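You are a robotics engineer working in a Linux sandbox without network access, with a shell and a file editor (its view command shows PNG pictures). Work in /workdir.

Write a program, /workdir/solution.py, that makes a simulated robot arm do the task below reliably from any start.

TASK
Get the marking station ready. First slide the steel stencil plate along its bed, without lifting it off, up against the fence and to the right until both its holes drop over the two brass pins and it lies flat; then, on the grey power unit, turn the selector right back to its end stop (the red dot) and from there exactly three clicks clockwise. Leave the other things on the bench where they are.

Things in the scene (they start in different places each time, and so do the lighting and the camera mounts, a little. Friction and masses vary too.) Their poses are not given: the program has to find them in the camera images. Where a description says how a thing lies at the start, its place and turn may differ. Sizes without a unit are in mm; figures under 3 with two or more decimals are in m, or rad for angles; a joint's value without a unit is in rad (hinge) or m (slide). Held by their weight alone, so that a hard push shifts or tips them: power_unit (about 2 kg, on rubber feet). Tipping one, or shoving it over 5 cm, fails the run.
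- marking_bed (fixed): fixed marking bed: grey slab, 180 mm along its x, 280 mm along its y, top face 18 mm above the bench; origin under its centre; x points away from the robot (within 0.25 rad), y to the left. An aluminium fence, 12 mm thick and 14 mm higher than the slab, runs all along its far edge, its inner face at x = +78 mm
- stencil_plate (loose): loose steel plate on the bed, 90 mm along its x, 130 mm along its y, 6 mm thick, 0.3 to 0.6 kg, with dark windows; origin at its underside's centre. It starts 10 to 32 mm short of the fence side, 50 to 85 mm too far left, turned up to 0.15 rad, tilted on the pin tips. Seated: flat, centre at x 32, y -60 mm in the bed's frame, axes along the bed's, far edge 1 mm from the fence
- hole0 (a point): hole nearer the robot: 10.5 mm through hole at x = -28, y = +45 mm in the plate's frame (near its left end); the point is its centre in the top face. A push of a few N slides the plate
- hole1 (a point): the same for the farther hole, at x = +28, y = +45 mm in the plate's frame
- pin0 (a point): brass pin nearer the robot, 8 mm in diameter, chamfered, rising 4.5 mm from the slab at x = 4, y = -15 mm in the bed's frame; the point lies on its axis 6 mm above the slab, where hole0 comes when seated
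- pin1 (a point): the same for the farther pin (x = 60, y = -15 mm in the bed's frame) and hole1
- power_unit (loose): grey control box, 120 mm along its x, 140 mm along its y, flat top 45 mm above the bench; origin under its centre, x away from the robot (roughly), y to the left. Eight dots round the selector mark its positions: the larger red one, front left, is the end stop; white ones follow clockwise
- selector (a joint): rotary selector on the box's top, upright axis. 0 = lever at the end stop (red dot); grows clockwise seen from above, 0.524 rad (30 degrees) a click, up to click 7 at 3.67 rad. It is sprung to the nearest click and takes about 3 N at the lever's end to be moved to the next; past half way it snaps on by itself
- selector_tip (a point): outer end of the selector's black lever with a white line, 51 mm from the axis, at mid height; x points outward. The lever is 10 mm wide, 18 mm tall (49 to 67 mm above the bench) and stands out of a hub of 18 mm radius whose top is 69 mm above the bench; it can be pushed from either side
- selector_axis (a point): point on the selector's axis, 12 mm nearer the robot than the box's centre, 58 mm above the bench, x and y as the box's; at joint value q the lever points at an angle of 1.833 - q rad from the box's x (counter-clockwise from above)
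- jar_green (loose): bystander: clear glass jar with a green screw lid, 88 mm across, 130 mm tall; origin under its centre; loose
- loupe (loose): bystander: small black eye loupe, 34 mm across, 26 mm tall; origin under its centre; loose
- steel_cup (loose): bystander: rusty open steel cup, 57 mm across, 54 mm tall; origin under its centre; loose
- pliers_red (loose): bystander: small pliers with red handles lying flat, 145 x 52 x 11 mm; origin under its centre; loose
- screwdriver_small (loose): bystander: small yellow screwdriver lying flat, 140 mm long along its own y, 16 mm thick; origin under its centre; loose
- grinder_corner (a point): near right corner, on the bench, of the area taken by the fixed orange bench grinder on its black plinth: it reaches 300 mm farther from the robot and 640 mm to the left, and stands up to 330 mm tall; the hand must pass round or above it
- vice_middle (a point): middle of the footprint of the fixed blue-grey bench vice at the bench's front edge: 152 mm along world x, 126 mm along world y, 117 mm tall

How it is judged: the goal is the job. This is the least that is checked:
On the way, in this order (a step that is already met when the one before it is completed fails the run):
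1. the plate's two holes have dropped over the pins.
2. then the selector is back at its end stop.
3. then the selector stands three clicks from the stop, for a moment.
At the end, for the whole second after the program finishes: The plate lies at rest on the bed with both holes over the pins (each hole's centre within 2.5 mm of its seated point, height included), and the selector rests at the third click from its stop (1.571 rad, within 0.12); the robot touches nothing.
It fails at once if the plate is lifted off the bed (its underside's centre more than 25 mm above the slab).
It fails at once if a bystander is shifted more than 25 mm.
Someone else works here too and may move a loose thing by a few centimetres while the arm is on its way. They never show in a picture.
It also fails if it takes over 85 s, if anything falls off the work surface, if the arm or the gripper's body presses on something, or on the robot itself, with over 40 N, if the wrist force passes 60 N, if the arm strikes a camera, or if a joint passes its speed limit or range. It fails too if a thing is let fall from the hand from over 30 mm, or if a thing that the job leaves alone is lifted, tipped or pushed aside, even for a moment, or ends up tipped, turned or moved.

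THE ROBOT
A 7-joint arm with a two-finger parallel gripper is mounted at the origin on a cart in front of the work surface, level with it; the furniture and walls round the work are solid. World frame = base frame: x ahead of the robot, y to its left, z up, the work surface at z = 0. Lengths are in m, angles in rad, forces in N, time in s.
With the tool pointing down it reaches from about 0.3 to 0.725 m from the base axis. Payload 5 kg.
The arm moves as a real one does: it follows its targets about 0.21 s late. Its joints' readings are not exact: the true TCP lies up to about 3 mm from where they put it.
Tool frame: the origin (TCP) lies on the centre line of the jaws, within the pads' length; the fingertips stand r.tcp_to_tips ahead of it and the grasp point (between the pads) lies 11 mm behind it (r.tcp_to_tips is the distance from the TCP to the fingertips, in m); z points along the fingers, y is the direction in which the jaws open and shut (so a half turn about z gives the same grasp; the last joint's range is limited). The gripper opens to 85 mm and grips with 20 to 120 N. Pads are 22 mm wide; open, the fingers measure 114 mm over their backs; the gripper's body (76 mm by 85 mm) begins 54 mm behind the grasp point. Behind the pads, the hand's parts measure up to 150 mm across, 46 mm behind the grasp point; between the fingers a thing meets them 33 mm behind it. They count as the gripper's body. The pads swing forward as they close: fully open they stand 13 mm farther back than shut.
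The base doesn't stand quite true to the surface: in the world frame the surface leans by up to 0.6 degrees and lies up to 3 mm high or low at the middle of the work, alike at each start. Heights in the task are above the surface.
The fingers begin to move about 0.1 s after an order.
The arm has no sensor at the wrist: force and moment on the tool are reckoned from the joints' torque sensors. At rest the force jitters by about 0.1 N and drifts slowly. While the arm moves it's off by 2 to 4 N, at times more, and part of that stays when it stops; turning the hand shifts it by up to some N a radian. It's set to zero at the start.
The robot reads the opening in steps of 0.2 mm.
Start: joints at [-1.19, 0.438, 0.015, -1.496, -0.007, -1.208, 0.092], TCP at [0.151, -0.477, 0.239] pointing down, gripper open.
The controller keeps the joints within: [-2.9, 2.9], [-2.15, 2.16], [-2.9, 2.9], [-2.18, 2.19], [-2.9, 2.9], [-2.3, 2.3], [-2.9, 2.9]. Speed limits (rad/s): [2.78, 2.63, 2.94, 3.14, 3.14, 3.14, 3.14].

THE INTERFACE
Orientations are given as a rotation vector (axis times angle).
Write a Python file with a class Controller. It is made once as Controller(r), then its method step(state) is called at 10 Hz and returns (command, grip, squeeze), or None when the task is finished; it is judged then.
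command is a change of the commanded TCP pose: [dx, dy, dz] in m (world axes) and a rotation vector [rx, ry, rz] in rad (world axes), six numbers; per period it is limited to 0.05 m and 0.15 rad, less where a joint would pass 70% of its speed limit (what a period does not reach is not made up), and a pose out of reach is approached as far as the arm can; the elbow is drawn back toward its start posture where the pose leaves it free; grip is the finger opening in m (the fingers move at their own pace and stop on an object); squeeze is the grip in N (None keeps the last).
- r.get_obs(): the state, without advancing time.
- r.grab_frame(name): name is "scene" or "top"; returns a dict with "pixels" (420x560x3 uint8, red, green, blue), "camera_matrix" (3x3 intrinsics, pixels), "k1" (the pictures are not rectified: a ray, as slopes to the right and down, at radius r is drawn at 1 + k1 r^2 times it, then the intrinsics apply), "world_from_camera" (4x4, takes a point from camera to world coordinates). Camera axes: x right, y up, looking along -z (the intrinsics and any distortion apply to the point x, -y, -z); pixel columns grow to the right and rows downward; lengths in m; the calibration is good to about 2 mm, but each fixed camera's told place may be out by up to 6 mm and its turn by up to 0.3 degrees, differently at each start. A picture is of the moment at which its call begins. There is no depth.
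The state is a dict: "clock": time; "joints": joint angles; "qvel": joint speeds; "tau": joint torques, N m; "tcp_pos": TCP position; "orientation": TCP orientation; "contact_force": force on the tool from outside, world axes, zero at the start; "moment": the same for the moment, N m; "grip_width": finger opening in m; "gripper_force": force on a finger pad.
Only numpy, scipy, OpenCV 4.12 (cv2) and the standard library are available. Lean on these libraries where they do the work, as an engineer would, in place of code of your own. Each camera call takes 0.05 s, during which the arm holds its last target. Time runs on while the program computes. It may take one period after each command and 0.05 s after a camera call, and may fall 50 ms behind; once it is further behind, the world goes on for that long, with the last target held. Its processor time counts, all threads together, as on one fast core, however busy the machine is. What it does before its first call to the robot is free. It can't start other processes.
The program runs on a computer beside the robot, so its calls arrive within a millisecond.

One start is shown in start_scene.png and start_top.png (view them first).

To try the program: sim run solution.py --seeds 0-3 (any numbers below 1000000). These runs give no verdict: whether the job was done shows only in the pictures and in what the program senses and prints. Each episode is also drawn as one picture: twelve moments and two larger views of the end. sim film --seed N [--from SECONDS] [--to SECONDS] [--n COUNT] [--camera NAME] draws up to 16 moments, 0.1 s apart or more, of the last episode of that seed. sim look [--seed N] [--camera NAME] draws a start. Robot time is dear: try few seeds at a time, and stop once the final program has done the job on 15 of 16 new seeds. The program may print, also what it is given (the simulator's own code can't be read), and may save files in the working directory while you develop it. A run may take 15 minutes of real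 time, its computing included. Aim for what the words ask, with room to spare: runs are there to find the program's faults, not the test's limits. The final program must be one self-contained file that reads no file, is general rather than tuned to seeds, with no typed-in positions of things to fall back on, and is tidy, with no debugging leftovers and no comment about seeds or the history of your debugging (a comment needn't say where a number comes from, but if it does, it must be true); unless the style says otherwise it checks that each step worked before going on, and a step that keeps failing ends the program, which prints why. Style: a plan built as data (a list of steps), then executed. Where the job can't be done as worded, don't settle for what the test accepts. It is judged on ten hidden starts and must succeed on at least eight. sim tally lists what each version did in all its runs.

View /workdir/start_scene.png

View /workdir/start_top.png

```bash
cd /workdir; ls -la; sim --help; nproc; python3 -c "import cv2,scipy,numpy;print(cv2.__version__,scipy.__version__,numpy.__version__)"; pip list 2>/dev/null
```

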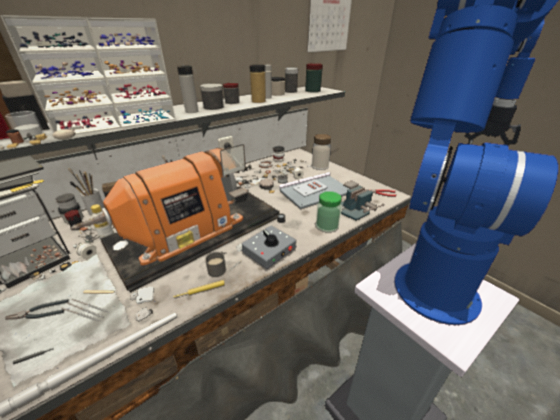

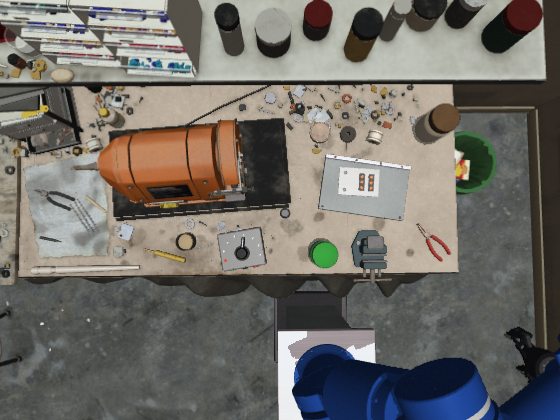

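```text
total 728
drwxr-xr-x  3 agent agent   4096 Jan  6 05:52 .
drwxr-xr-x 23 root  root    4096 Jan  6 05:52 ..
drwxr-xr-x  2 agent agent   4096 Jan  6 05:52 pics
-rw-r--r--  1 agent agent 372381 Jan  1  1970 start_scene.png
-rw-r--r--  1 agent agent 357924 Jan  1  1970 start_top.png
usage: sim [-h] {run,look,film,tally} ...

positional arguments:
  {run,look,film,tally}

options:
  -h, --help            show this help message and exit
4
4.12.0 1.16.1 2.3.5
```

```bash
cd /workdir; for c in run look film tally; do sim $c --help; done; ls pics
cat > grab.py <<'E'
import numpy as np, pickle, os, glob
class Controller:
    def __init__(s,r):
        s.r=r
        o=r.get_obs()
        d={'obs':o,'top':[r.grab_frame('top') for _ in range(3)],'scene':[r.grab_frame('scene') for _ in range(3)]}
        n=len(glob.glob('data/*.pkl'))
        pickle.dump(d,open(f'data/{n:02d}.pkl','wb'))
        print(n,o,r.tcp_to_tips,[a for a in dir(r) if a[0]!='_'])
        for c in('top','scene'):
            print({k:v for k,v in d[c][0].items() if k!='pixels'})
    def step(s,st): return None
E
mkdir -p data; time sim run grab.py --seeds 0-0
```

```text
usage: sim run [-h] [--seeds SEEDS] [--film] program

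positional arguments:
  program

options:
  -h, --help     show this help message and exit
  --seeds SEEDS
  --film
usage: sim look [-h] [--seed SEED] [--camera CAMERA]

options:
  -h, --help       show this help message and exit
  --seed SEED
  --camera CAMERA
usage: sim film [-h] [--seed SEED] [--from START] [--to STOP] [--n N]
                [--camera CAMERA]

options:
  -h, --help       show this help message and exit
  --seed SEED
  --from START
  --to STOP
  --n N
  --camera CAMERA
usage: sim tally [-h] [program]

positional arguments:
  program

options:
  -h, --help  show this help message and exit
seed 0: ran (1.6 s)
  peaks (forces smoothed over 0.04 s; joint_speed as a share of its limit): {'wrist_N': 0.03, 'joint_speed': 0.0}
  printed:
    0 {'clock': 0.0, 'joints': array([-1.18971974,  0.43813128,  0.01511383, -1.49680528, -0.00671614,
           -1.20803957,  0.09173014]), 'qvel': array([-6.20835255e-04, -3.21221395e-04, -5.60141803e-04,  5.55207055e-05,
            3.91688243e-04,  7.35619975e-04, -4.93147596e-05]), 'tau': array([ 2.18044961e-01, -7.12967012e+01, -3.44373537e+00,  1.88989004e+01,
           -1.10208920e+00, -2.16648713e-02,  5.18046349e-03]), 'tcp_pos': array([ 0.15046016, -0.47643097,  0.23877856]), 'orientation': array([-2.53329540e+00,  1.85660280e+00,  1.68256779e-03]), 'contact_force': array([0., 0., 0.]), 'moment': array([-0.00287144, -0.00185735, -0.0043191 ]), 'gripper_force': 0.0, 'grip_width': 0.08547} 0.008 ['Unreachable', 'get_obs', 'grab_frame', 'tcp_to_tips']
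    {'camera_matrix': array([[422.87051718,   0.        , 282.46134841],
           [  0.        , 422.87051718, 208.62869632],
           [  0.        ,   0.        ,   1.        ]]), 'k1': -0.010502173117512963, 'world_from_camera': array([[ 0.00269367,  0.99842728, -0.05599735,  0.48493643],
           [-0.99997632,  0.00304403,  0.0061723 ,  0.16626301],
           [ 0.00633305,  0.0559794 ,  0.99841184,  1.3762444 ],
           [ 0.        ,  0.        ,  0.        ,  1.        ]])}
    {'camera_matrix': array([[280.47861748,   0.        , 276.2783733 ],
           [  0.        , 280.47861748, 206.88862774],
           [  0.        ,   0.        ,   1.        ]]), 'k1': 0.016146714758075723, 'world_from_camera': array([[-0.63708839,  0.40592322, -0.65524402, -0.16034065],
           [-0.7705518 , -0.35657311,  0.5283044 ,  0.67883411],
           [-0.01919137,  0.84147605,  0.53995346,  0.62488893],
           [ 0.        ,  0.        ,  0.        ,  1.        ]])}
1 run

real	0m16.237s
user	0m0.038s
sys	0m0.015s
```

```bash
cd /workdir; time sim run grab.py --seeds 1-11 | grep -v '^     ' | head -20; ls data pics
cat > view.py <<'E'
import pickle,cv2,numpy as np,glob
T=[];S=[]
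for f in sorted(glob.glob('data/*.pkl')):
    d=pickle.load(open(f,'rb'))
    print(f,d['top'][0]['world_from_camera'][:3,3],d['top'][0]['camera_matrix'][0,0],d['scene'][0]['world_from_camera'][:3,3],np.std(d['top'][0]['pixels'].astype(float)-d['top'][1]['pixels']))
    T.append(cv2.resize(d['top'][0]['pixels'][110:310,170:470,::-1],None,fx=2,fy=2,interpolation=cv2.INTER_CUBIC))
    S.append(cv2.resize(d['scene'][0]['pixels'][130:330,150:450,::-1],None,fx=2,fy=2,interpolation=cv2.INTER_CUBIC))
for n,L in(('t',T),('s',S)):
    cv2.imwrite(n+'.png',np.vstack([np.hstack(L[i:i+3]) for i in range(0,12,3)]))
E
python3 view.py
```

View /workdir/t.png

View /workdir/s.png

```text
seed 1: ran (1.6 s)
  peaks (forces smoothed over 0.04 s; joint_speed as a share of its limit): {'wrist_N': 0.03, 'joint_speed': 0.0}
  printed:
    1 {'clock': 0.0, 'joints': array([-1.18970042,  0.43814899,  0.01508688, -1.49682451, -0.00671068,
    {'camera_matrix': array([[422.87051718,   0.        , 282.46134841],
    {'camera_matrix': array([[280.47861748,   0.        , 276.2783733 ],
seed 2: ran (1.6 s)
  peaks (forces smoothed over 0.04 s; joint_speed as a share of its limit): {'wrist_N': 0.03, 'joint_speed': 0.0}
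  printed:
    2 {'clock': 0.0, 'joints': array([-1.18967442,  0.43814965,  0.01509931, -1.49680708, -0.00673171,
    {'camera_matrix': array([[422.87051718,   0.        , 282.46134841],
    {'camera_matrix': array([[280.47861748,   0.        , 276.2783733 ],
seed 3: ran (1.6 s)
  peaks (forces smoothed over 0.04 s; joint_speed as a share of its limit): {'wrist_N': 0.03, 'joint_speed': 0.0}
  printed:
    3 {'clock': 0.0, 'joints': array([-1.18969316,  0.43814617,  0.01508001, -1.49680928, -0.00668468,
    {'camera_matrix': array([[422.87051718,   0.        , 282.46134841],
    {'camera_matrix': array([[280.47861748,   0.        , 276.2783733 ],
seed 4: ran (1.6 s)
  peaks (forces smoothed over 0.04 s; joint_speed as a share of its limit): {'wrist_N': 0.03, 'joint_speed': 0.0}
data:
00.pkl
01.pkl
02.pkl
03.pkl
04.pkl
05.pkl
06.pkl
07.pkl
08.pkl
09.pkl
10.pkl
11.pkl

pics:
data/00.pkl [0.48493643 0.16626301 1.3762444 ] 422.8705171816365 [-0.16034065  0.67883411  0.62488893] 1.0571614660544664
data/01.pkl [0.48470704 0.15555078 1.37181287] 422.8705171816365 [-0.14416625  0.69723163  0.62744842] 1.078131129196124
data/02.pkl [0.47101538 0.14816647 1.40073531] 422.8705171816365 [-0.16499477  0.67857586  0.63348832] 1.0632153807560065
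data/03.pkl [0.48625928 0.14771563 1.39563512] 422.8705171816365 [-0.15543646  0.69027252  0.63768356] 1.0687509814917207
data/04.pkl [0.48689283 0.15374101 1.3684166 ] 422.8705171816365 [-0.14893389  0.70113769  0.64909068] 1.0745023568671561
data/05.pkl [0.46913104 0.13535217 1.39943497] 422.8705171816365 [-0.14258252  0.70682943  0.65008025] 1.1065919718941009
data/06.pkl [0.4613498  0.15407126 1.39845577] 422.8705171816365 [-0.15343639  0.70649969  0.62601293] 1.1001806167125023
data/07.pkl [0.48602285 0.16446037 1.3684891 ] 422.8705171816365 [-0.17427488  0.68548768  0.62182786] 1.1305439251269591
data/08.pkl [0.46021117 0.16048497 1.39028212] 422.8705171816365 [-0.17518709  0.69839329  0.64496747] 1.0707053828137147
data/09.pkl [0.45894771 0.14926801 1.39572819] 422.8705171816365 [-0.16380266  0.7110126   0.62531047] 1.0810388167021163
data/10.pkl [0.47396633 0.15036634 1.40221725] 422.8705171816365 [-0.17350651  0.69998346  0.62368169] 1.0386069962273066
data/11.pkl [0.46223165 0.15245424 1.3697871 ] 422.8705171816365 [-0.17301101  0.70267386  0.64570805] 1.0632069328588984

real	0m47.715s
user	0m0.053s
sys	0m0.005s
```

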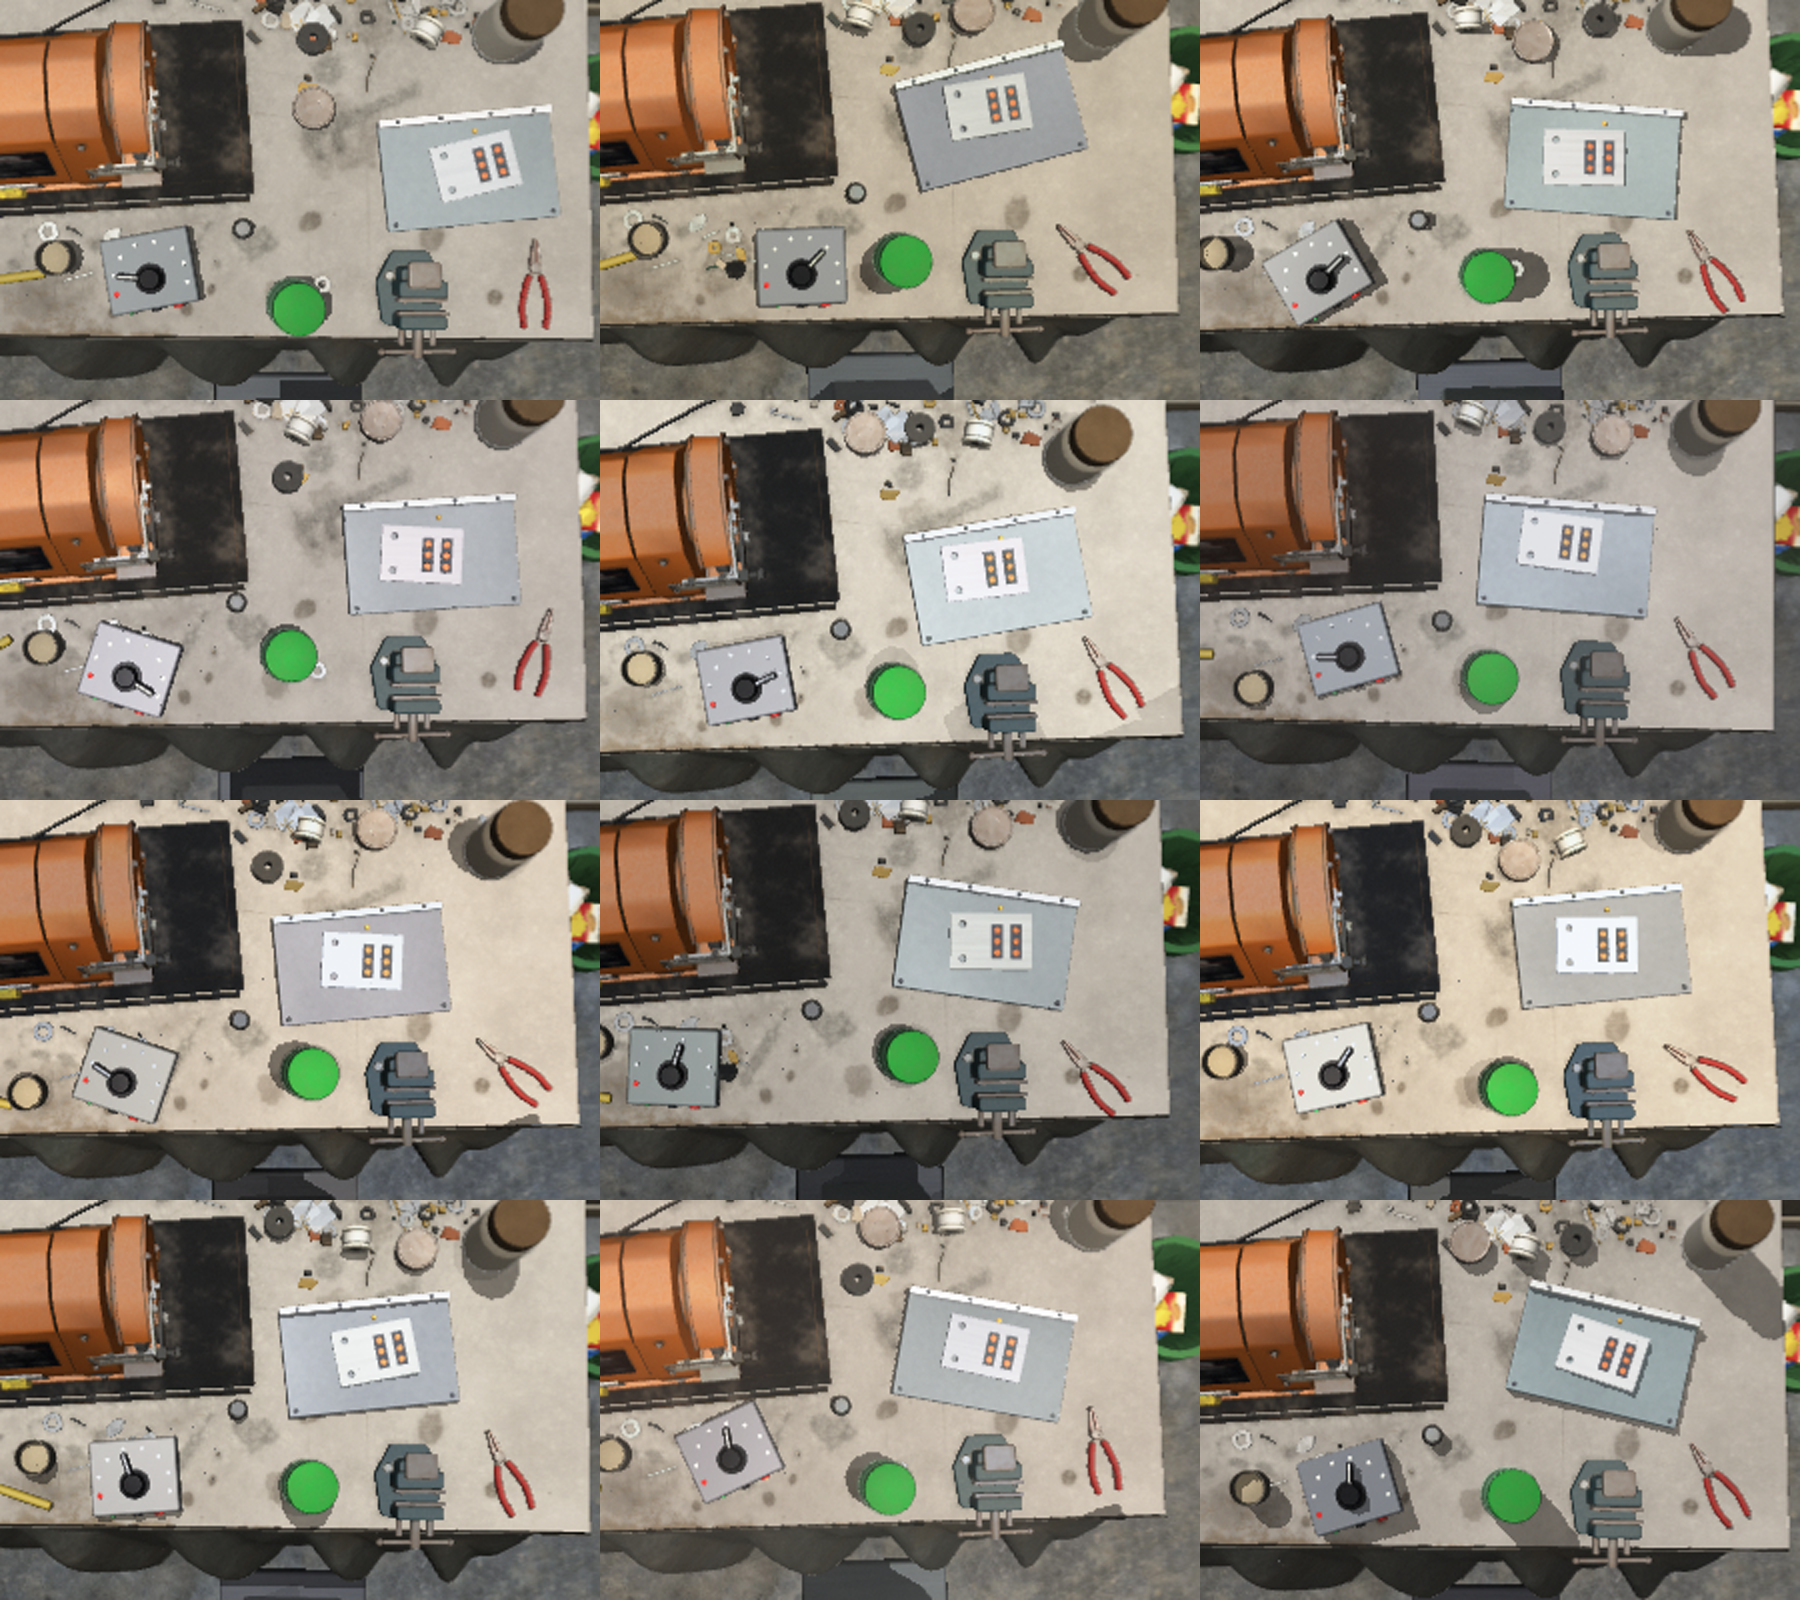

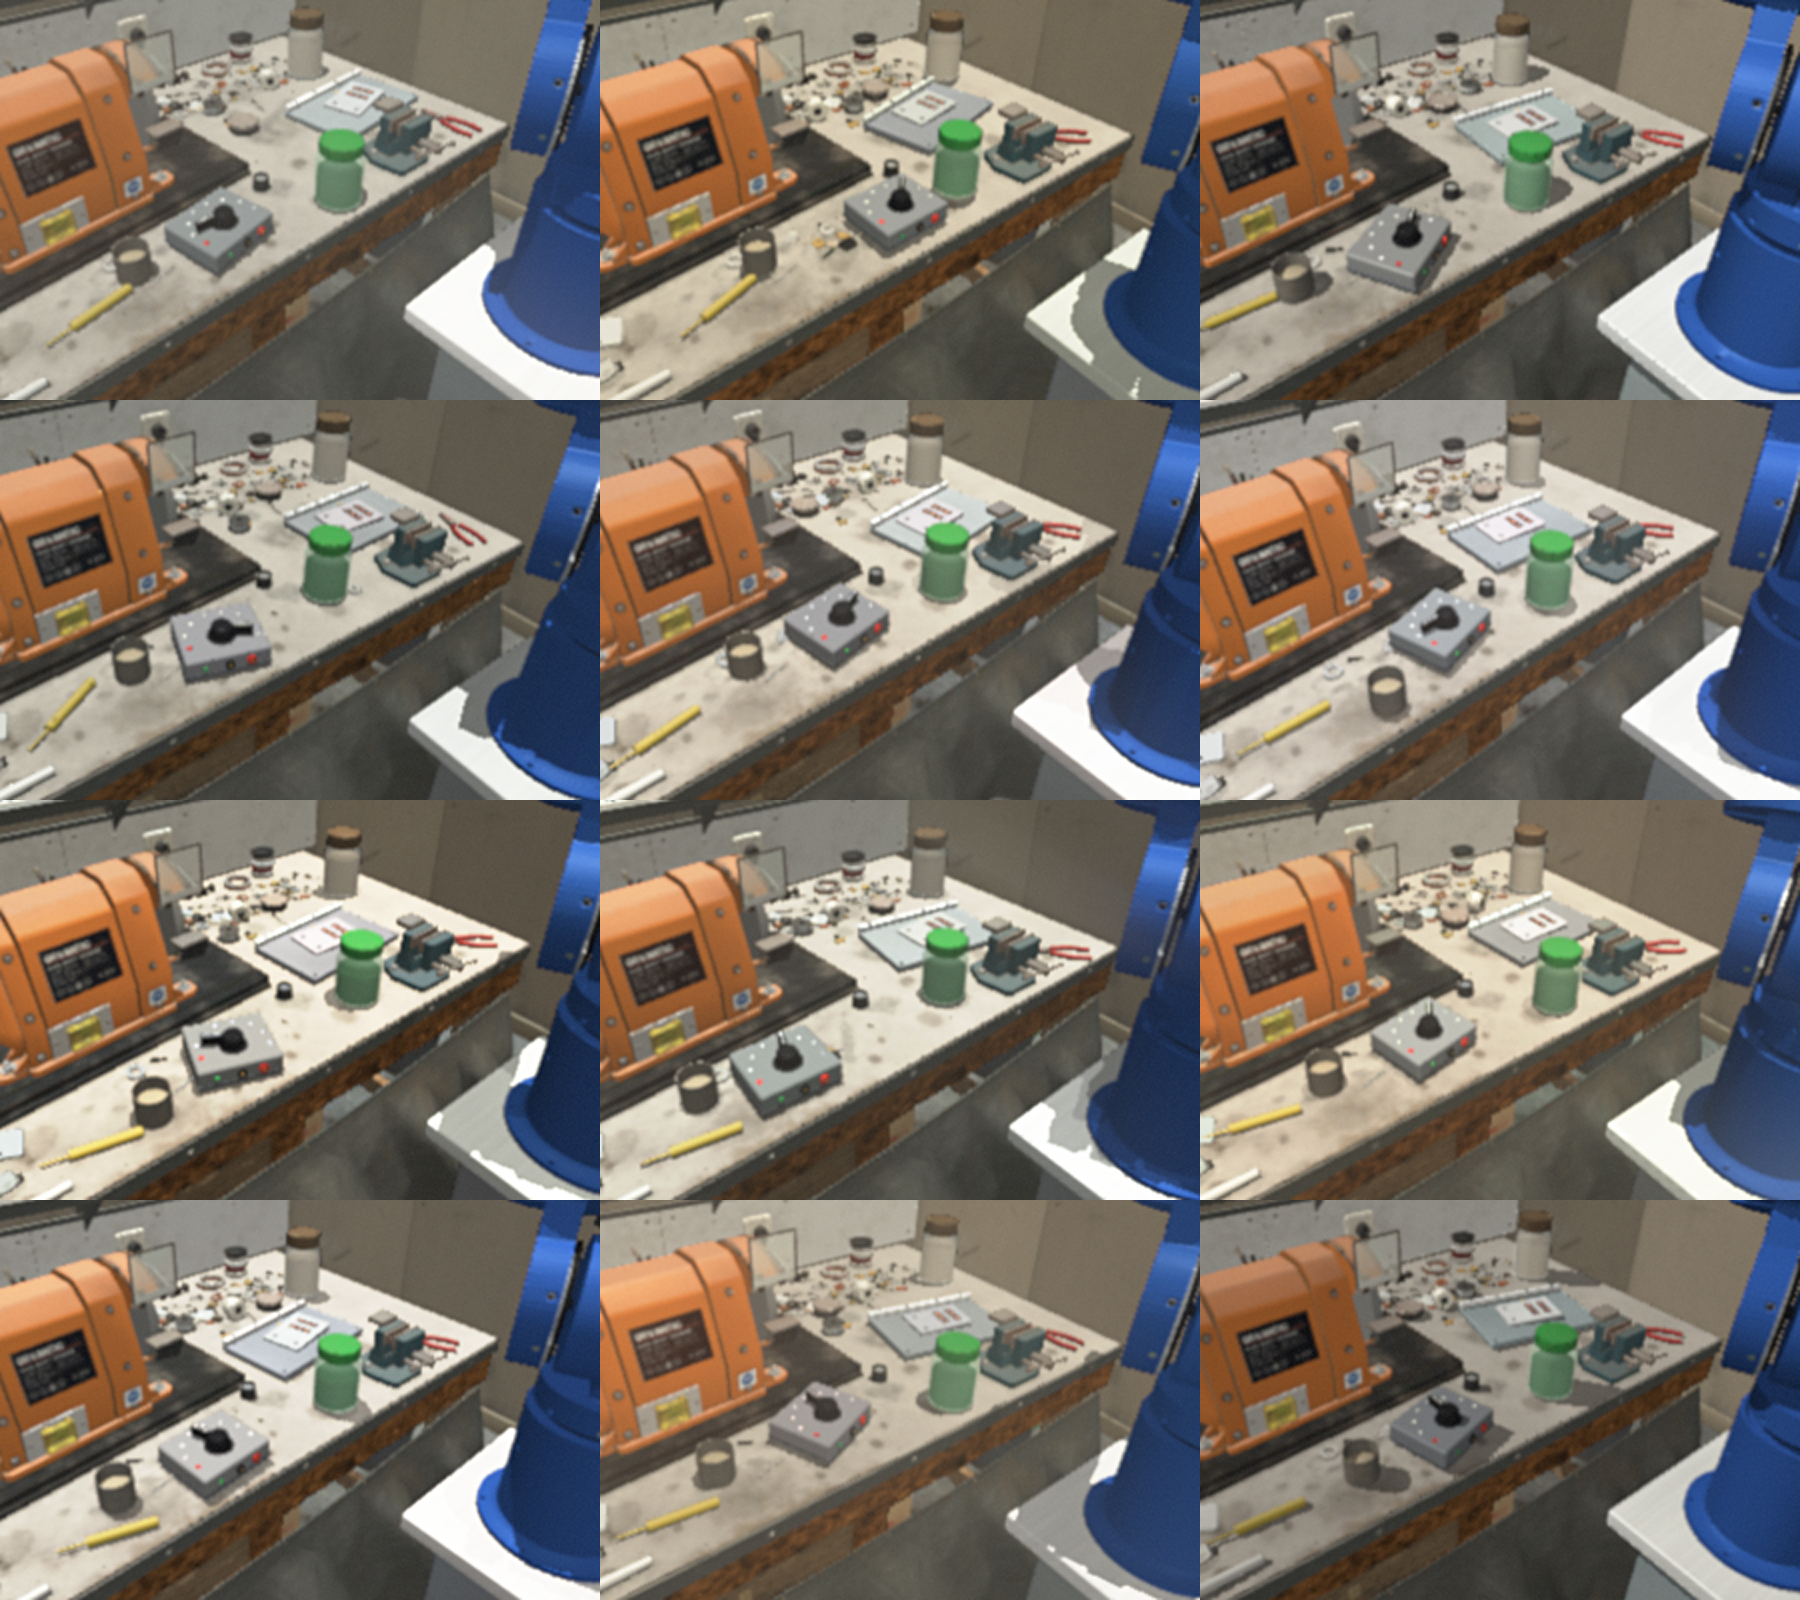

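```bash
cd /workdir; cat > common.py <<'E'
import pickle,cv2,numpy as np,glob
def project(f,P):
    T=f['world_from_camera'];K=f['camera_matrix']
    c=(P-T[:3,3])@T[:3,:3]
    u=c[...,0]/-c[...,2]; v=c[...,1]/c[...,2]
    g=1+f['k1']*(u*u+v*v)
    return np.stack([K[0,0]*u*g+K[0,2],K[1,1]*v*g+K[1,2]],-1)
def ortho(f,cx,cy,z,half,res,yaw=0,interp=cv2.INTER_CUBIC):
    a=np.arange(half,-half,-res)
    X,Y=np.meshgrid(a,a,indexing='ij')
    c,s=np.cos(yaw),np.sin(yaw)
    uv=project(f,np.stack([cx+c*X-s*Y,cy+s*X+c*Y,X*0+z],-1)).astype('f4')
    return cv2.remap(f['pixels'],uv[...,0],uv[...,1],interp)
D=[pickle.load(open(f,'rb')) for f in sorted(glob.glob('data/*.pkl'))]
E
python3 -c "
from common import *
L=[]
for i in (0,4,11):
    f=D[i]['top'][0]
    L.append(np.vstack([ortho(f,.56,-.17,.02,.18,.0006,0,cv2.INTER_NEAREST),ortho(f,.36,.25,.045,.12,.0004,0,cv2.INTER_NEAREST),ortho(D[i]['scene'][0],.36,.25,.045,.12,.0004)]))
cv2.imwrite('z.png',np.hstack(L)[...,::-1])
"
```

View /workdir/z.png

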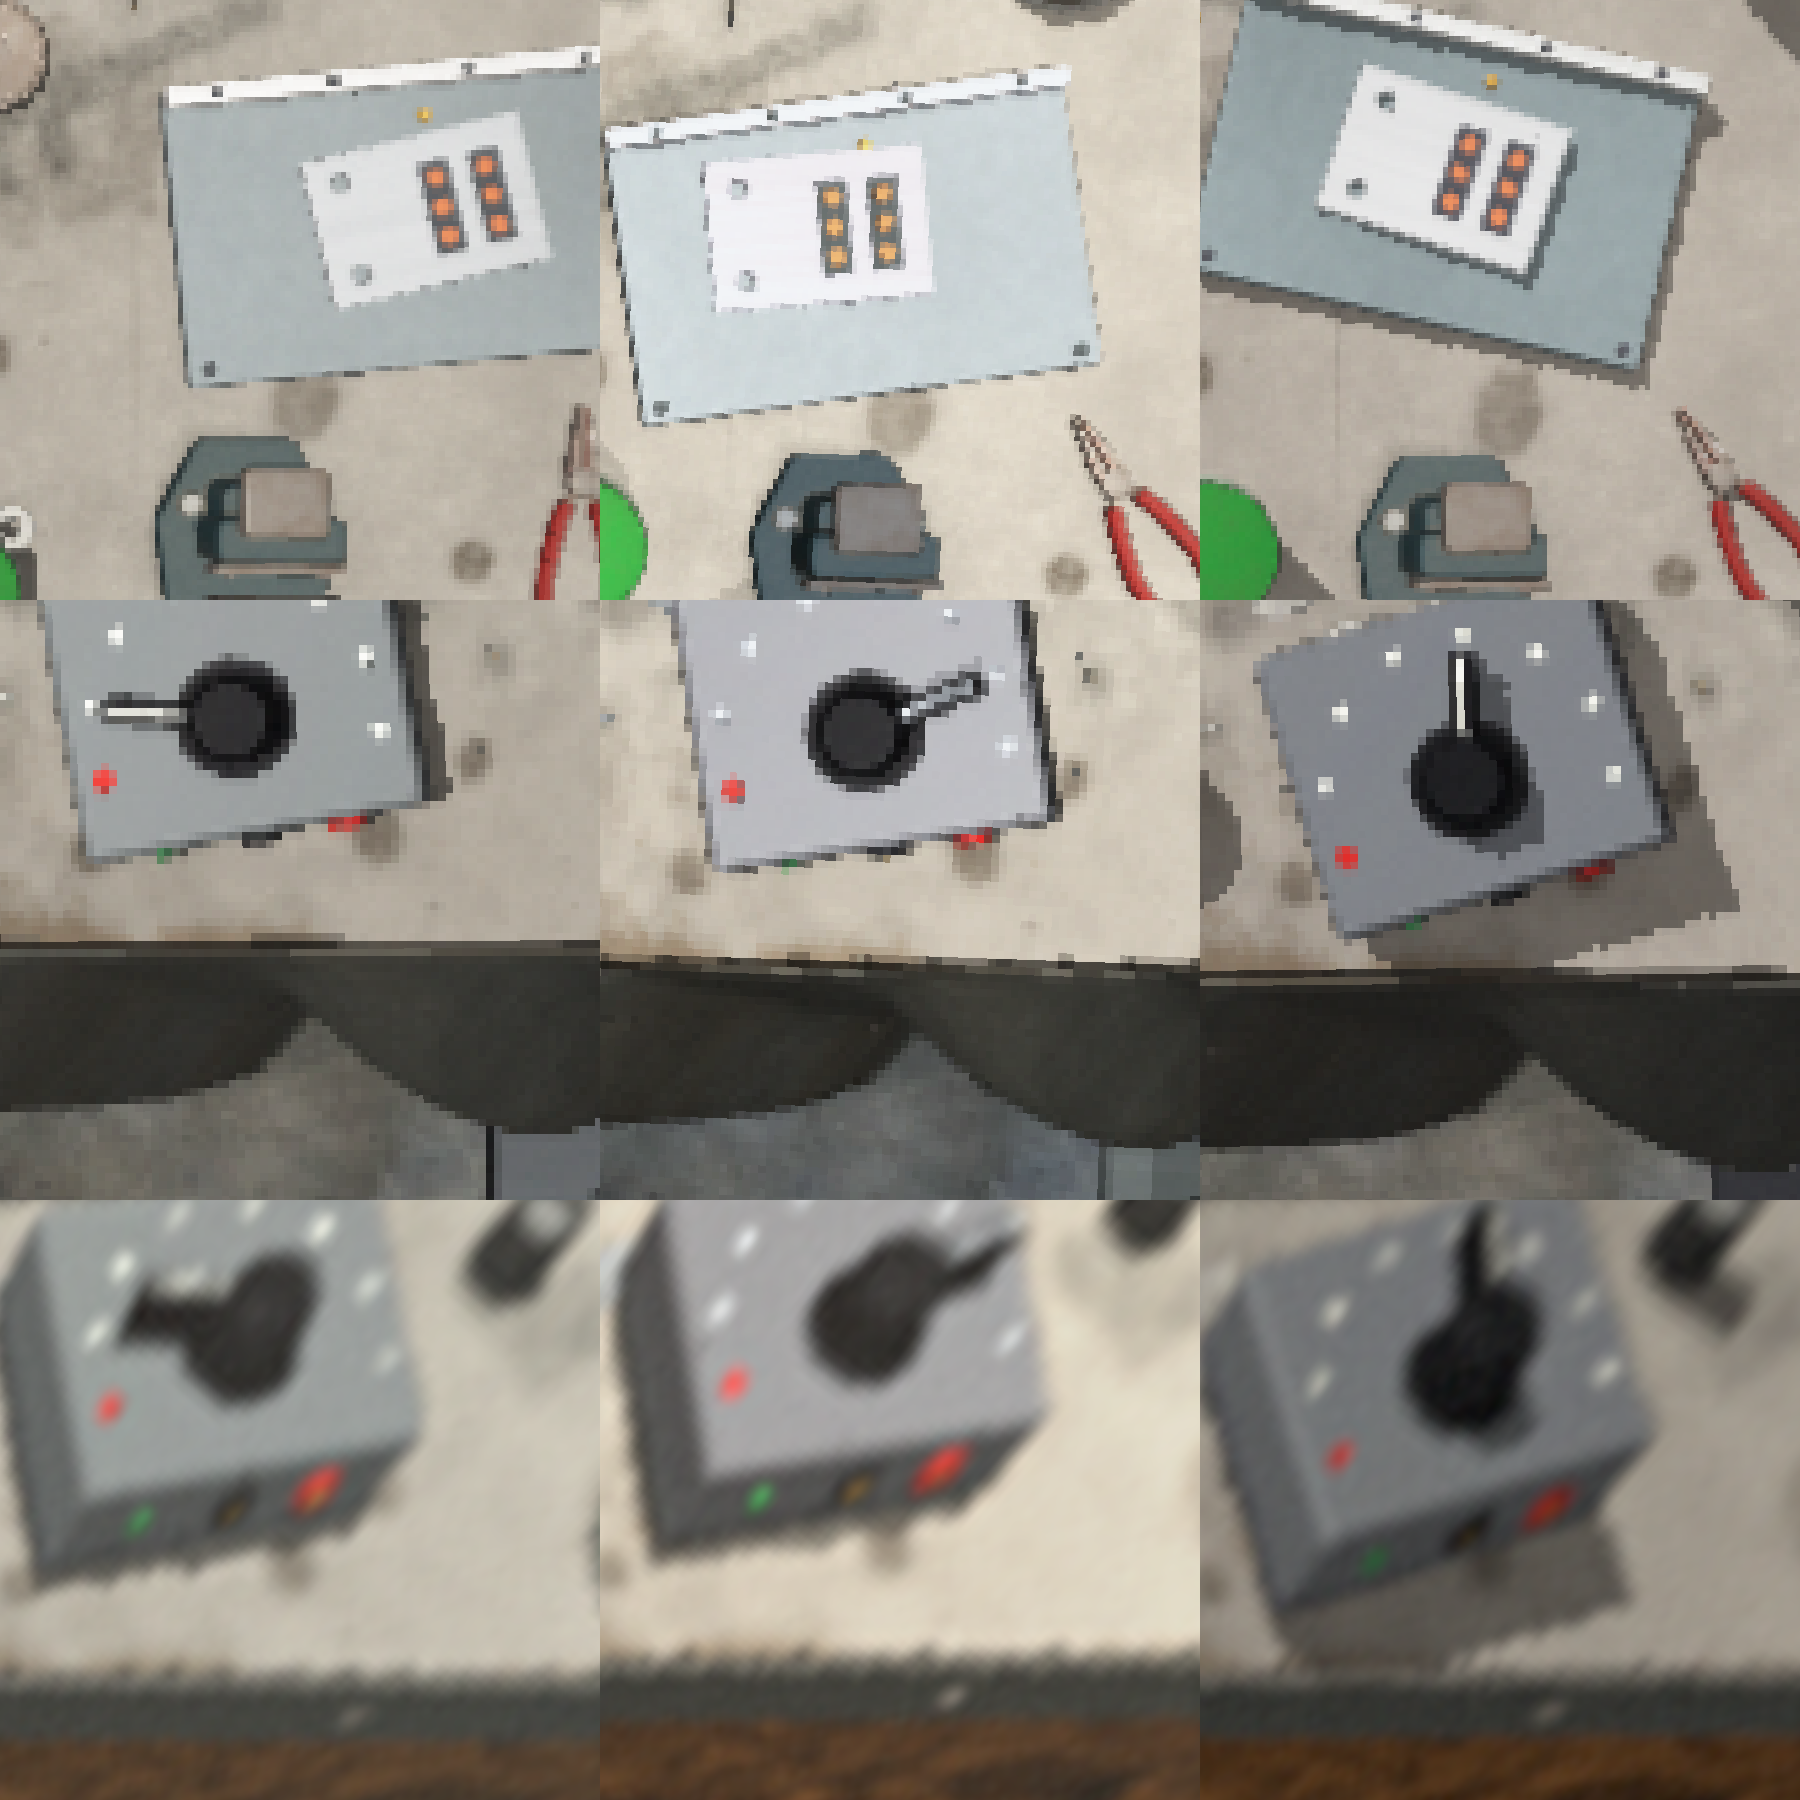

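```bash
cd /workdir; cat > vis.py <<'E'
import cv2
import numpy as np
from scipy.optimize import least_squares

def rot2(a):
    c, s = np.cos(a), np.sin(a)
    return np.array([[c, -s], [s, c]])

def rect(paint, x, y, z, lx, ly, turn=0.0):
    return (paint, x, y, z, lx / 2, ly / 2, 0.0, turn)

def disc(paint, x, y, z, r):
    return (paint, x, y, z, 0.0, 0.0, r, 0.0)

def inset(shape, x, y):
    _, cx, cy, _, hx, hy, r, turn = shape
    x, y = x - cx, y - cy
    if r: return r - np.hypot(x, y)
    if turn:
        c, s = np.cos(turn), np.sin(turn)
        x, y = c * x + s * y, c * y - s * x
    return np.minimum(hx - np.abs(x), hy - np.abs(y))

class Picture:
    def __init__(self, frame):
        self.rgb = frame["pixels"].astype(np.float32)
        self.K = np.asarray(frame["camera_matrix"], float)
        self.k1 = frame["k1"]
        T = np.asarray(frame["world_from_camera"], float)
        self.R, self.eye = T[:3, :3] * [1, -1, -1], T[:3, 3]
    def project(self, p):
        c = (p - self.eye) @ self.R
        s = c[..., :2] / c[..., 2:]
        s = s * (1 + self.k1 * (s * s).sum(-1, keepdims=True))
        return s * np.diag(self.K)[:2] + self.K[:2, 2]
    def slopes(self, uv):
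        s = cv2.undistortPoints(uv.astype(float)[:, None], self.K, np.array([self.k1, 0, 0, 0]))[:, 0]
        d = np.c_[s, np.ones(len(s))] @ self.R.T
        return d[:, :2] / d[:, 2:]
    def plan_view(self, xs, ys, z):
        X, Y = np.meshgrid(xs, ys, indexing="ij")
        uv = self.project(np.stack([X, Y, np.full_like(X, z)], -1)).astype(np.float32)
        return cv2.remap(self.rgb, uv[..., 0], uv[..., 1], cv2.INTER_LINEAR)

def layers(shapes, locate, soft):
    paints = list(dict.fromkeys(s[0] for s in shapes))
    cover=None
    for s in shapes:
        a = np.clip(inset(s, *locate(s[3])) / soft + 0.5, 0, 1)
        if cover is None:
            cover=np.zeros((len(paints)+1,)+a.shape); cover[-1]=1
        cover *= 1 - a
        cover[paints.index(s[0])] += a
    return paints,cover

def fit(pic, shapes, zones, pose, soft=4.0):
    pose=np.array(pose,float)
    for _ in range(2):
        c=pic.project(np.r_[pose[:2],shapes[0][3]/1e3]).round().astype(int)
        u,v=np.meshgrid(np.arange(max(c[0]-60,0),min(c[0]+61,560)),np.arange(max(c[1]-60,0),min(c[1]+61,420)))
        uv=np.c_[u.ravel(),v.ravel()]
        sl=pic.slopes(uv)
        def loc(p):
            R=rot2(p[2]); a=(pic.eye[:2]-p[:2]-sl*pic.eye[2])@R*1e3; b=sl@R
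            return lambda z:(a+b*z).T
        l=loc(pose)
        keep=np.any([inset(s,*l(s[3]))>0 for s in zones],0)
        uv,sl=uv[keep],sl[keep]
        seen=pic.rgb[uv[:,1],uv[:,0]]
        def res(d):
            A=layers(shapes,loc(pose+d*[1e-3,1e-3,1e-2]),soft)[1].T
            col=np.linalg.solve(A.T@A+1e-3*np.eye(A.shape[1]),A.T@seen)
            return (A@col-seen).ravel()
        r=least_squares(lambda d:res(d-100),np.full(3,100.),diff_step=2e-3,loss='soft_l1',f_scale=10,x_scale=1,xtol=1e-4,max_nfev=15)
        pose=pose+(r.x-100)*[1e-3,1e-3,1e-2]
    return pose,1-np.sum(r.fun**2)/np.sum((seen-seen.mean(0))**2)

def search(pic, shapes, tones, half, xs, ys, z, yaws, chan):
    img=chan(pic.plan_view(xs,ys,z))
    step=xs[1]-xs[0]; n=int(half/1e3/step)
    g=np.stack(np.meshgrid(*[np.arange(-n,n+1)*step*1e3]*2,indexing='ij'),-1)
    best=(-1,None)
    for yaw in yaws:
        p=g@rot2(yaw)
        paints,cov=layers(shapes,lambda z:(p[...,0],p[...,1]),4.0)
        t=np.tensordot([tones[k] for k in paints]+[tones['around']],cov,1).astype('f4')
        _,s,_,(j,i)=cv2.minMaxLoc(cv2.matchTemplate(img,t,cv2.TM_CCOEFF_NORMED))
        if s>best[0]: best=(s,np.array([xs[i+n],ys[j+n],yaw]))
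    return best
E
cat > t1.py <<'E'
from common import *
from vis import *
import time
PL=[rect('steel',0,0,28,90,130)]+[disc('hole',x,45,28,5.25) for x in(-28,28)]+[rect('win',0,y,28,56,18) for y in(-12,-42)]+[disc('or',x,y,28,5) for y in(-12,-42) for x in(-18,0,18)]
BED=[rect('slab',0,0,18,180,280),rect('fence',84,0,32,12,280)]+[disc('screw',-78,y,18,4) for y in(-128,128)]+[disc('screw',84,y,32,3.5) for y in(-110,-40,40,110)]
UN=[rect('box',12,0,45,120,140),disc('black',0,0,46,23),disc('black',0,0,69,18)]+[disc('red' if k==0 else 'white',58*np.cos(1.833-k*.5236),58*np.sin(1.833-k*.5236),45,5 if k==0 else 3) for k in range(8)]
A=[];B=[];C=[];S=[]
for d in D:
    f=d['top'][0];pic=Picture(f);t=time.time()
    s,p=search(pic,PL,dict(steel=1,hole=.4,win=0,around=.65,**{'or':0}),60,np.arange(.3,.85,.003),np.arange(-.55,.55,.003),.028,np.arange(-.5,.51,.0625),lambda im:im[...,2].copy())
    p2,q=fit(pic,PL,[rect(0,0,0,28,100,140)],p)
    def ch(im):
        g=im.mean(2); return cv2.morphologyEx(g,cv2.MORPH_TOPHAT,np.ones((7,7)))
    s2,b=search(pic,BED[1:2],dict(fence=1,around=0),150,p2[0]+np.arange(-.2,.2,.003),p2[1]+np.arange(-.22,.22,.003),.032,p2[2]+np.arange(-.2,.21,.02),ch)
    b2,q2=fit(pic,BED,[rect(0,84,0,32,24,295),rect(0,-80,0,18,36,295),rect(0,0,135,18,190,26),rect(0,0,-135,18,190,26)],b)
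    s3,u=search(pic,UN,dict(box=.7,black=0,red=.3,white=1,around=.8),36,np.arange(.25,.7,.003),np.arange(-.2,.6,.003),.055,[0],lambda im:im[...,1].copy())
    a=np.arange(.8,2.8,.03);uv=pic.project(np.c_[u[0]+.058*np.cos(a),u[1]+.058*np.sin(a),a*0+.045]).round().astype(int);px=pic.rgb[uv[:,1],uv[:,0]];u[2]=a[np.argmax(px[:,0]-px[:,1])]-1.833
    u2,q3=fit(pic,UN,[rect(0,12,0,45,130,150)],u)
    np.set_printoptions(precision=3,suppress=True)
    print(round(s,2),p2,round(q,2),'|',round(s2,2),b2,round(q2,2),(b2-b)*1e3,'|',round(s3,2),u2,round(q3,2),round(time.time()-t,2), (p2[:2]-b2[:2])@rot2(b2[2])*1e3)
    A.append(ortho(f,*p2[:2],.028,.075,.00025,p2[2]));B.append(ortho(f,*b2[:2],.018,.15,.0005,b2[2]));S.append(ortho(f,*b2[:2],.032,.15,.0005,b2[2]));C.append(ortho(f,*u2[:2],.045,.075,.00025,u2[2]))
m=lambda L:np.mean(L,0)[:600,:600]
cv2.imwrite('z.png',np.vstack([np.hstack([m(A),m(B)]),np.hstack([m(C),m(S)])])[...,::-1])
E
python3 t1.py
```

View /workdir/z.png

```text
0.97 [ 0.613 -0.242  0.238] 0.94 | 0.56 [ 0.61  -0.235  0.097] 0.64 [-0.507  1.59  -1.345] | 0.96 [0.433 0.276 0.181] 0.65 0.29 [ 1.858 -6.802]
0.92 [ 0.668 -0.12   0.145] 0.83 | 0.58 [ 0.655 -0.129  0.236] 0.44 [ 0.862 -1.613 -8.456] | 0.94 [0.408 0.18  0.022] 0.68 0.22 [14.788  5.3  ]
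0.96 [ 0.605 -0.112 -0.054] 0.9 | 0.51 [ 0.602 -0.131 -0.1  ] 0.47 [-0.482 -2.231 -5.179] | 0.87 [0.42  0.321 0.515] 0.51 0.22 [ 0.658 18.388]
0.96 [ 0.607 -0.173 -0.067] 0.9 | 0.52 [ 0.608 -0.194  0.052] 0.48 [-0.205  0.957 -0.81 ] | 0.9 [ 0.415  0.307 -0.307] 0.61 0.16 [ 0.3   21.056]
0.94 [ 0.602 -0.117  0.087] 0.89 | 0.56 [ 0.592 -0.143  0.142] 0.25 [ 0.335 -4.015 -4.73 ] | 0.93 [0.427 0.265 0.301] 0.62 0.37 [14.241 24.243]
0.91 [ 0.638 -0.08  -0.112] 0.89 | 0.51 [ 0.616 -0.094 -0.057] 0.34 [ 0.661 -0.562 -4.923] | 0.96 [0.443 0.256 0.339] 0.65 0.31 [21.524 14.821]
0.96 [ 0.607 -0.079 -0.068] 0.88 | 0.47 [ 0.602 -0.081  0.072] 0.38 [ 0.175  2.02  -0.249] | 0.93 [ 0.417  0.311 -0.195] 0.58 0.29 [4.955 1.628]
0.94 [ 0.624 -0.143 -0.03 ] 0.9 | 0.61 [ 0.622 -0.139 -0.155] 0.41 [ 0.004  1.96  -5.156] | 0.93 [ 0.418  0.364 -0.036] 0.55 0.21 [ 2.585 -3.603]
0.95 [ 0.633 -0.145 -0.028] 0.92 | 0.42 [ 0.631 -0.157  0.067] 0.44 [ 0.657 -1.226 -4.737] | 0.92 [0.434 0.285 0.132] 0.62 0.2 [ 2.097 11.11 ]
0.94 [ 0.629 -0.079  0.192] 0.88 | 0.5 [ 0.627 -0.072  0.11 ] 0.32 [-0.112  1.711 -1.767] | 0.95 [0.414 0.308 0.098] 0.64 0.21 [ 1.362 -6.902]
0.92 [ 0.618 -0.138 -0.24 ] 0.85 | 0.58 [ 0.607 -0.139 -0.201] 0.53 [ 0.226  2.387 -0.556] | 0.96 [0.448 0.278 0.398] 0.65 0.25 [10.237  3.727]
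0.93 [ 0.639 -0.133 -0.318] 0.91 | 0.45 [ 0.638 -0.137 -0.222] 0.56 [ 0.685 -2.717 -3.927] | 0.87 [0.408 0.263 0.303] 0.57 0.24 [0.464 3.915]
[ WARN:0@6.484] global loadsave.cpp:1063 imwrite_ Unsupported depth image for selected encoder is fallbacked to CV_8U.
```

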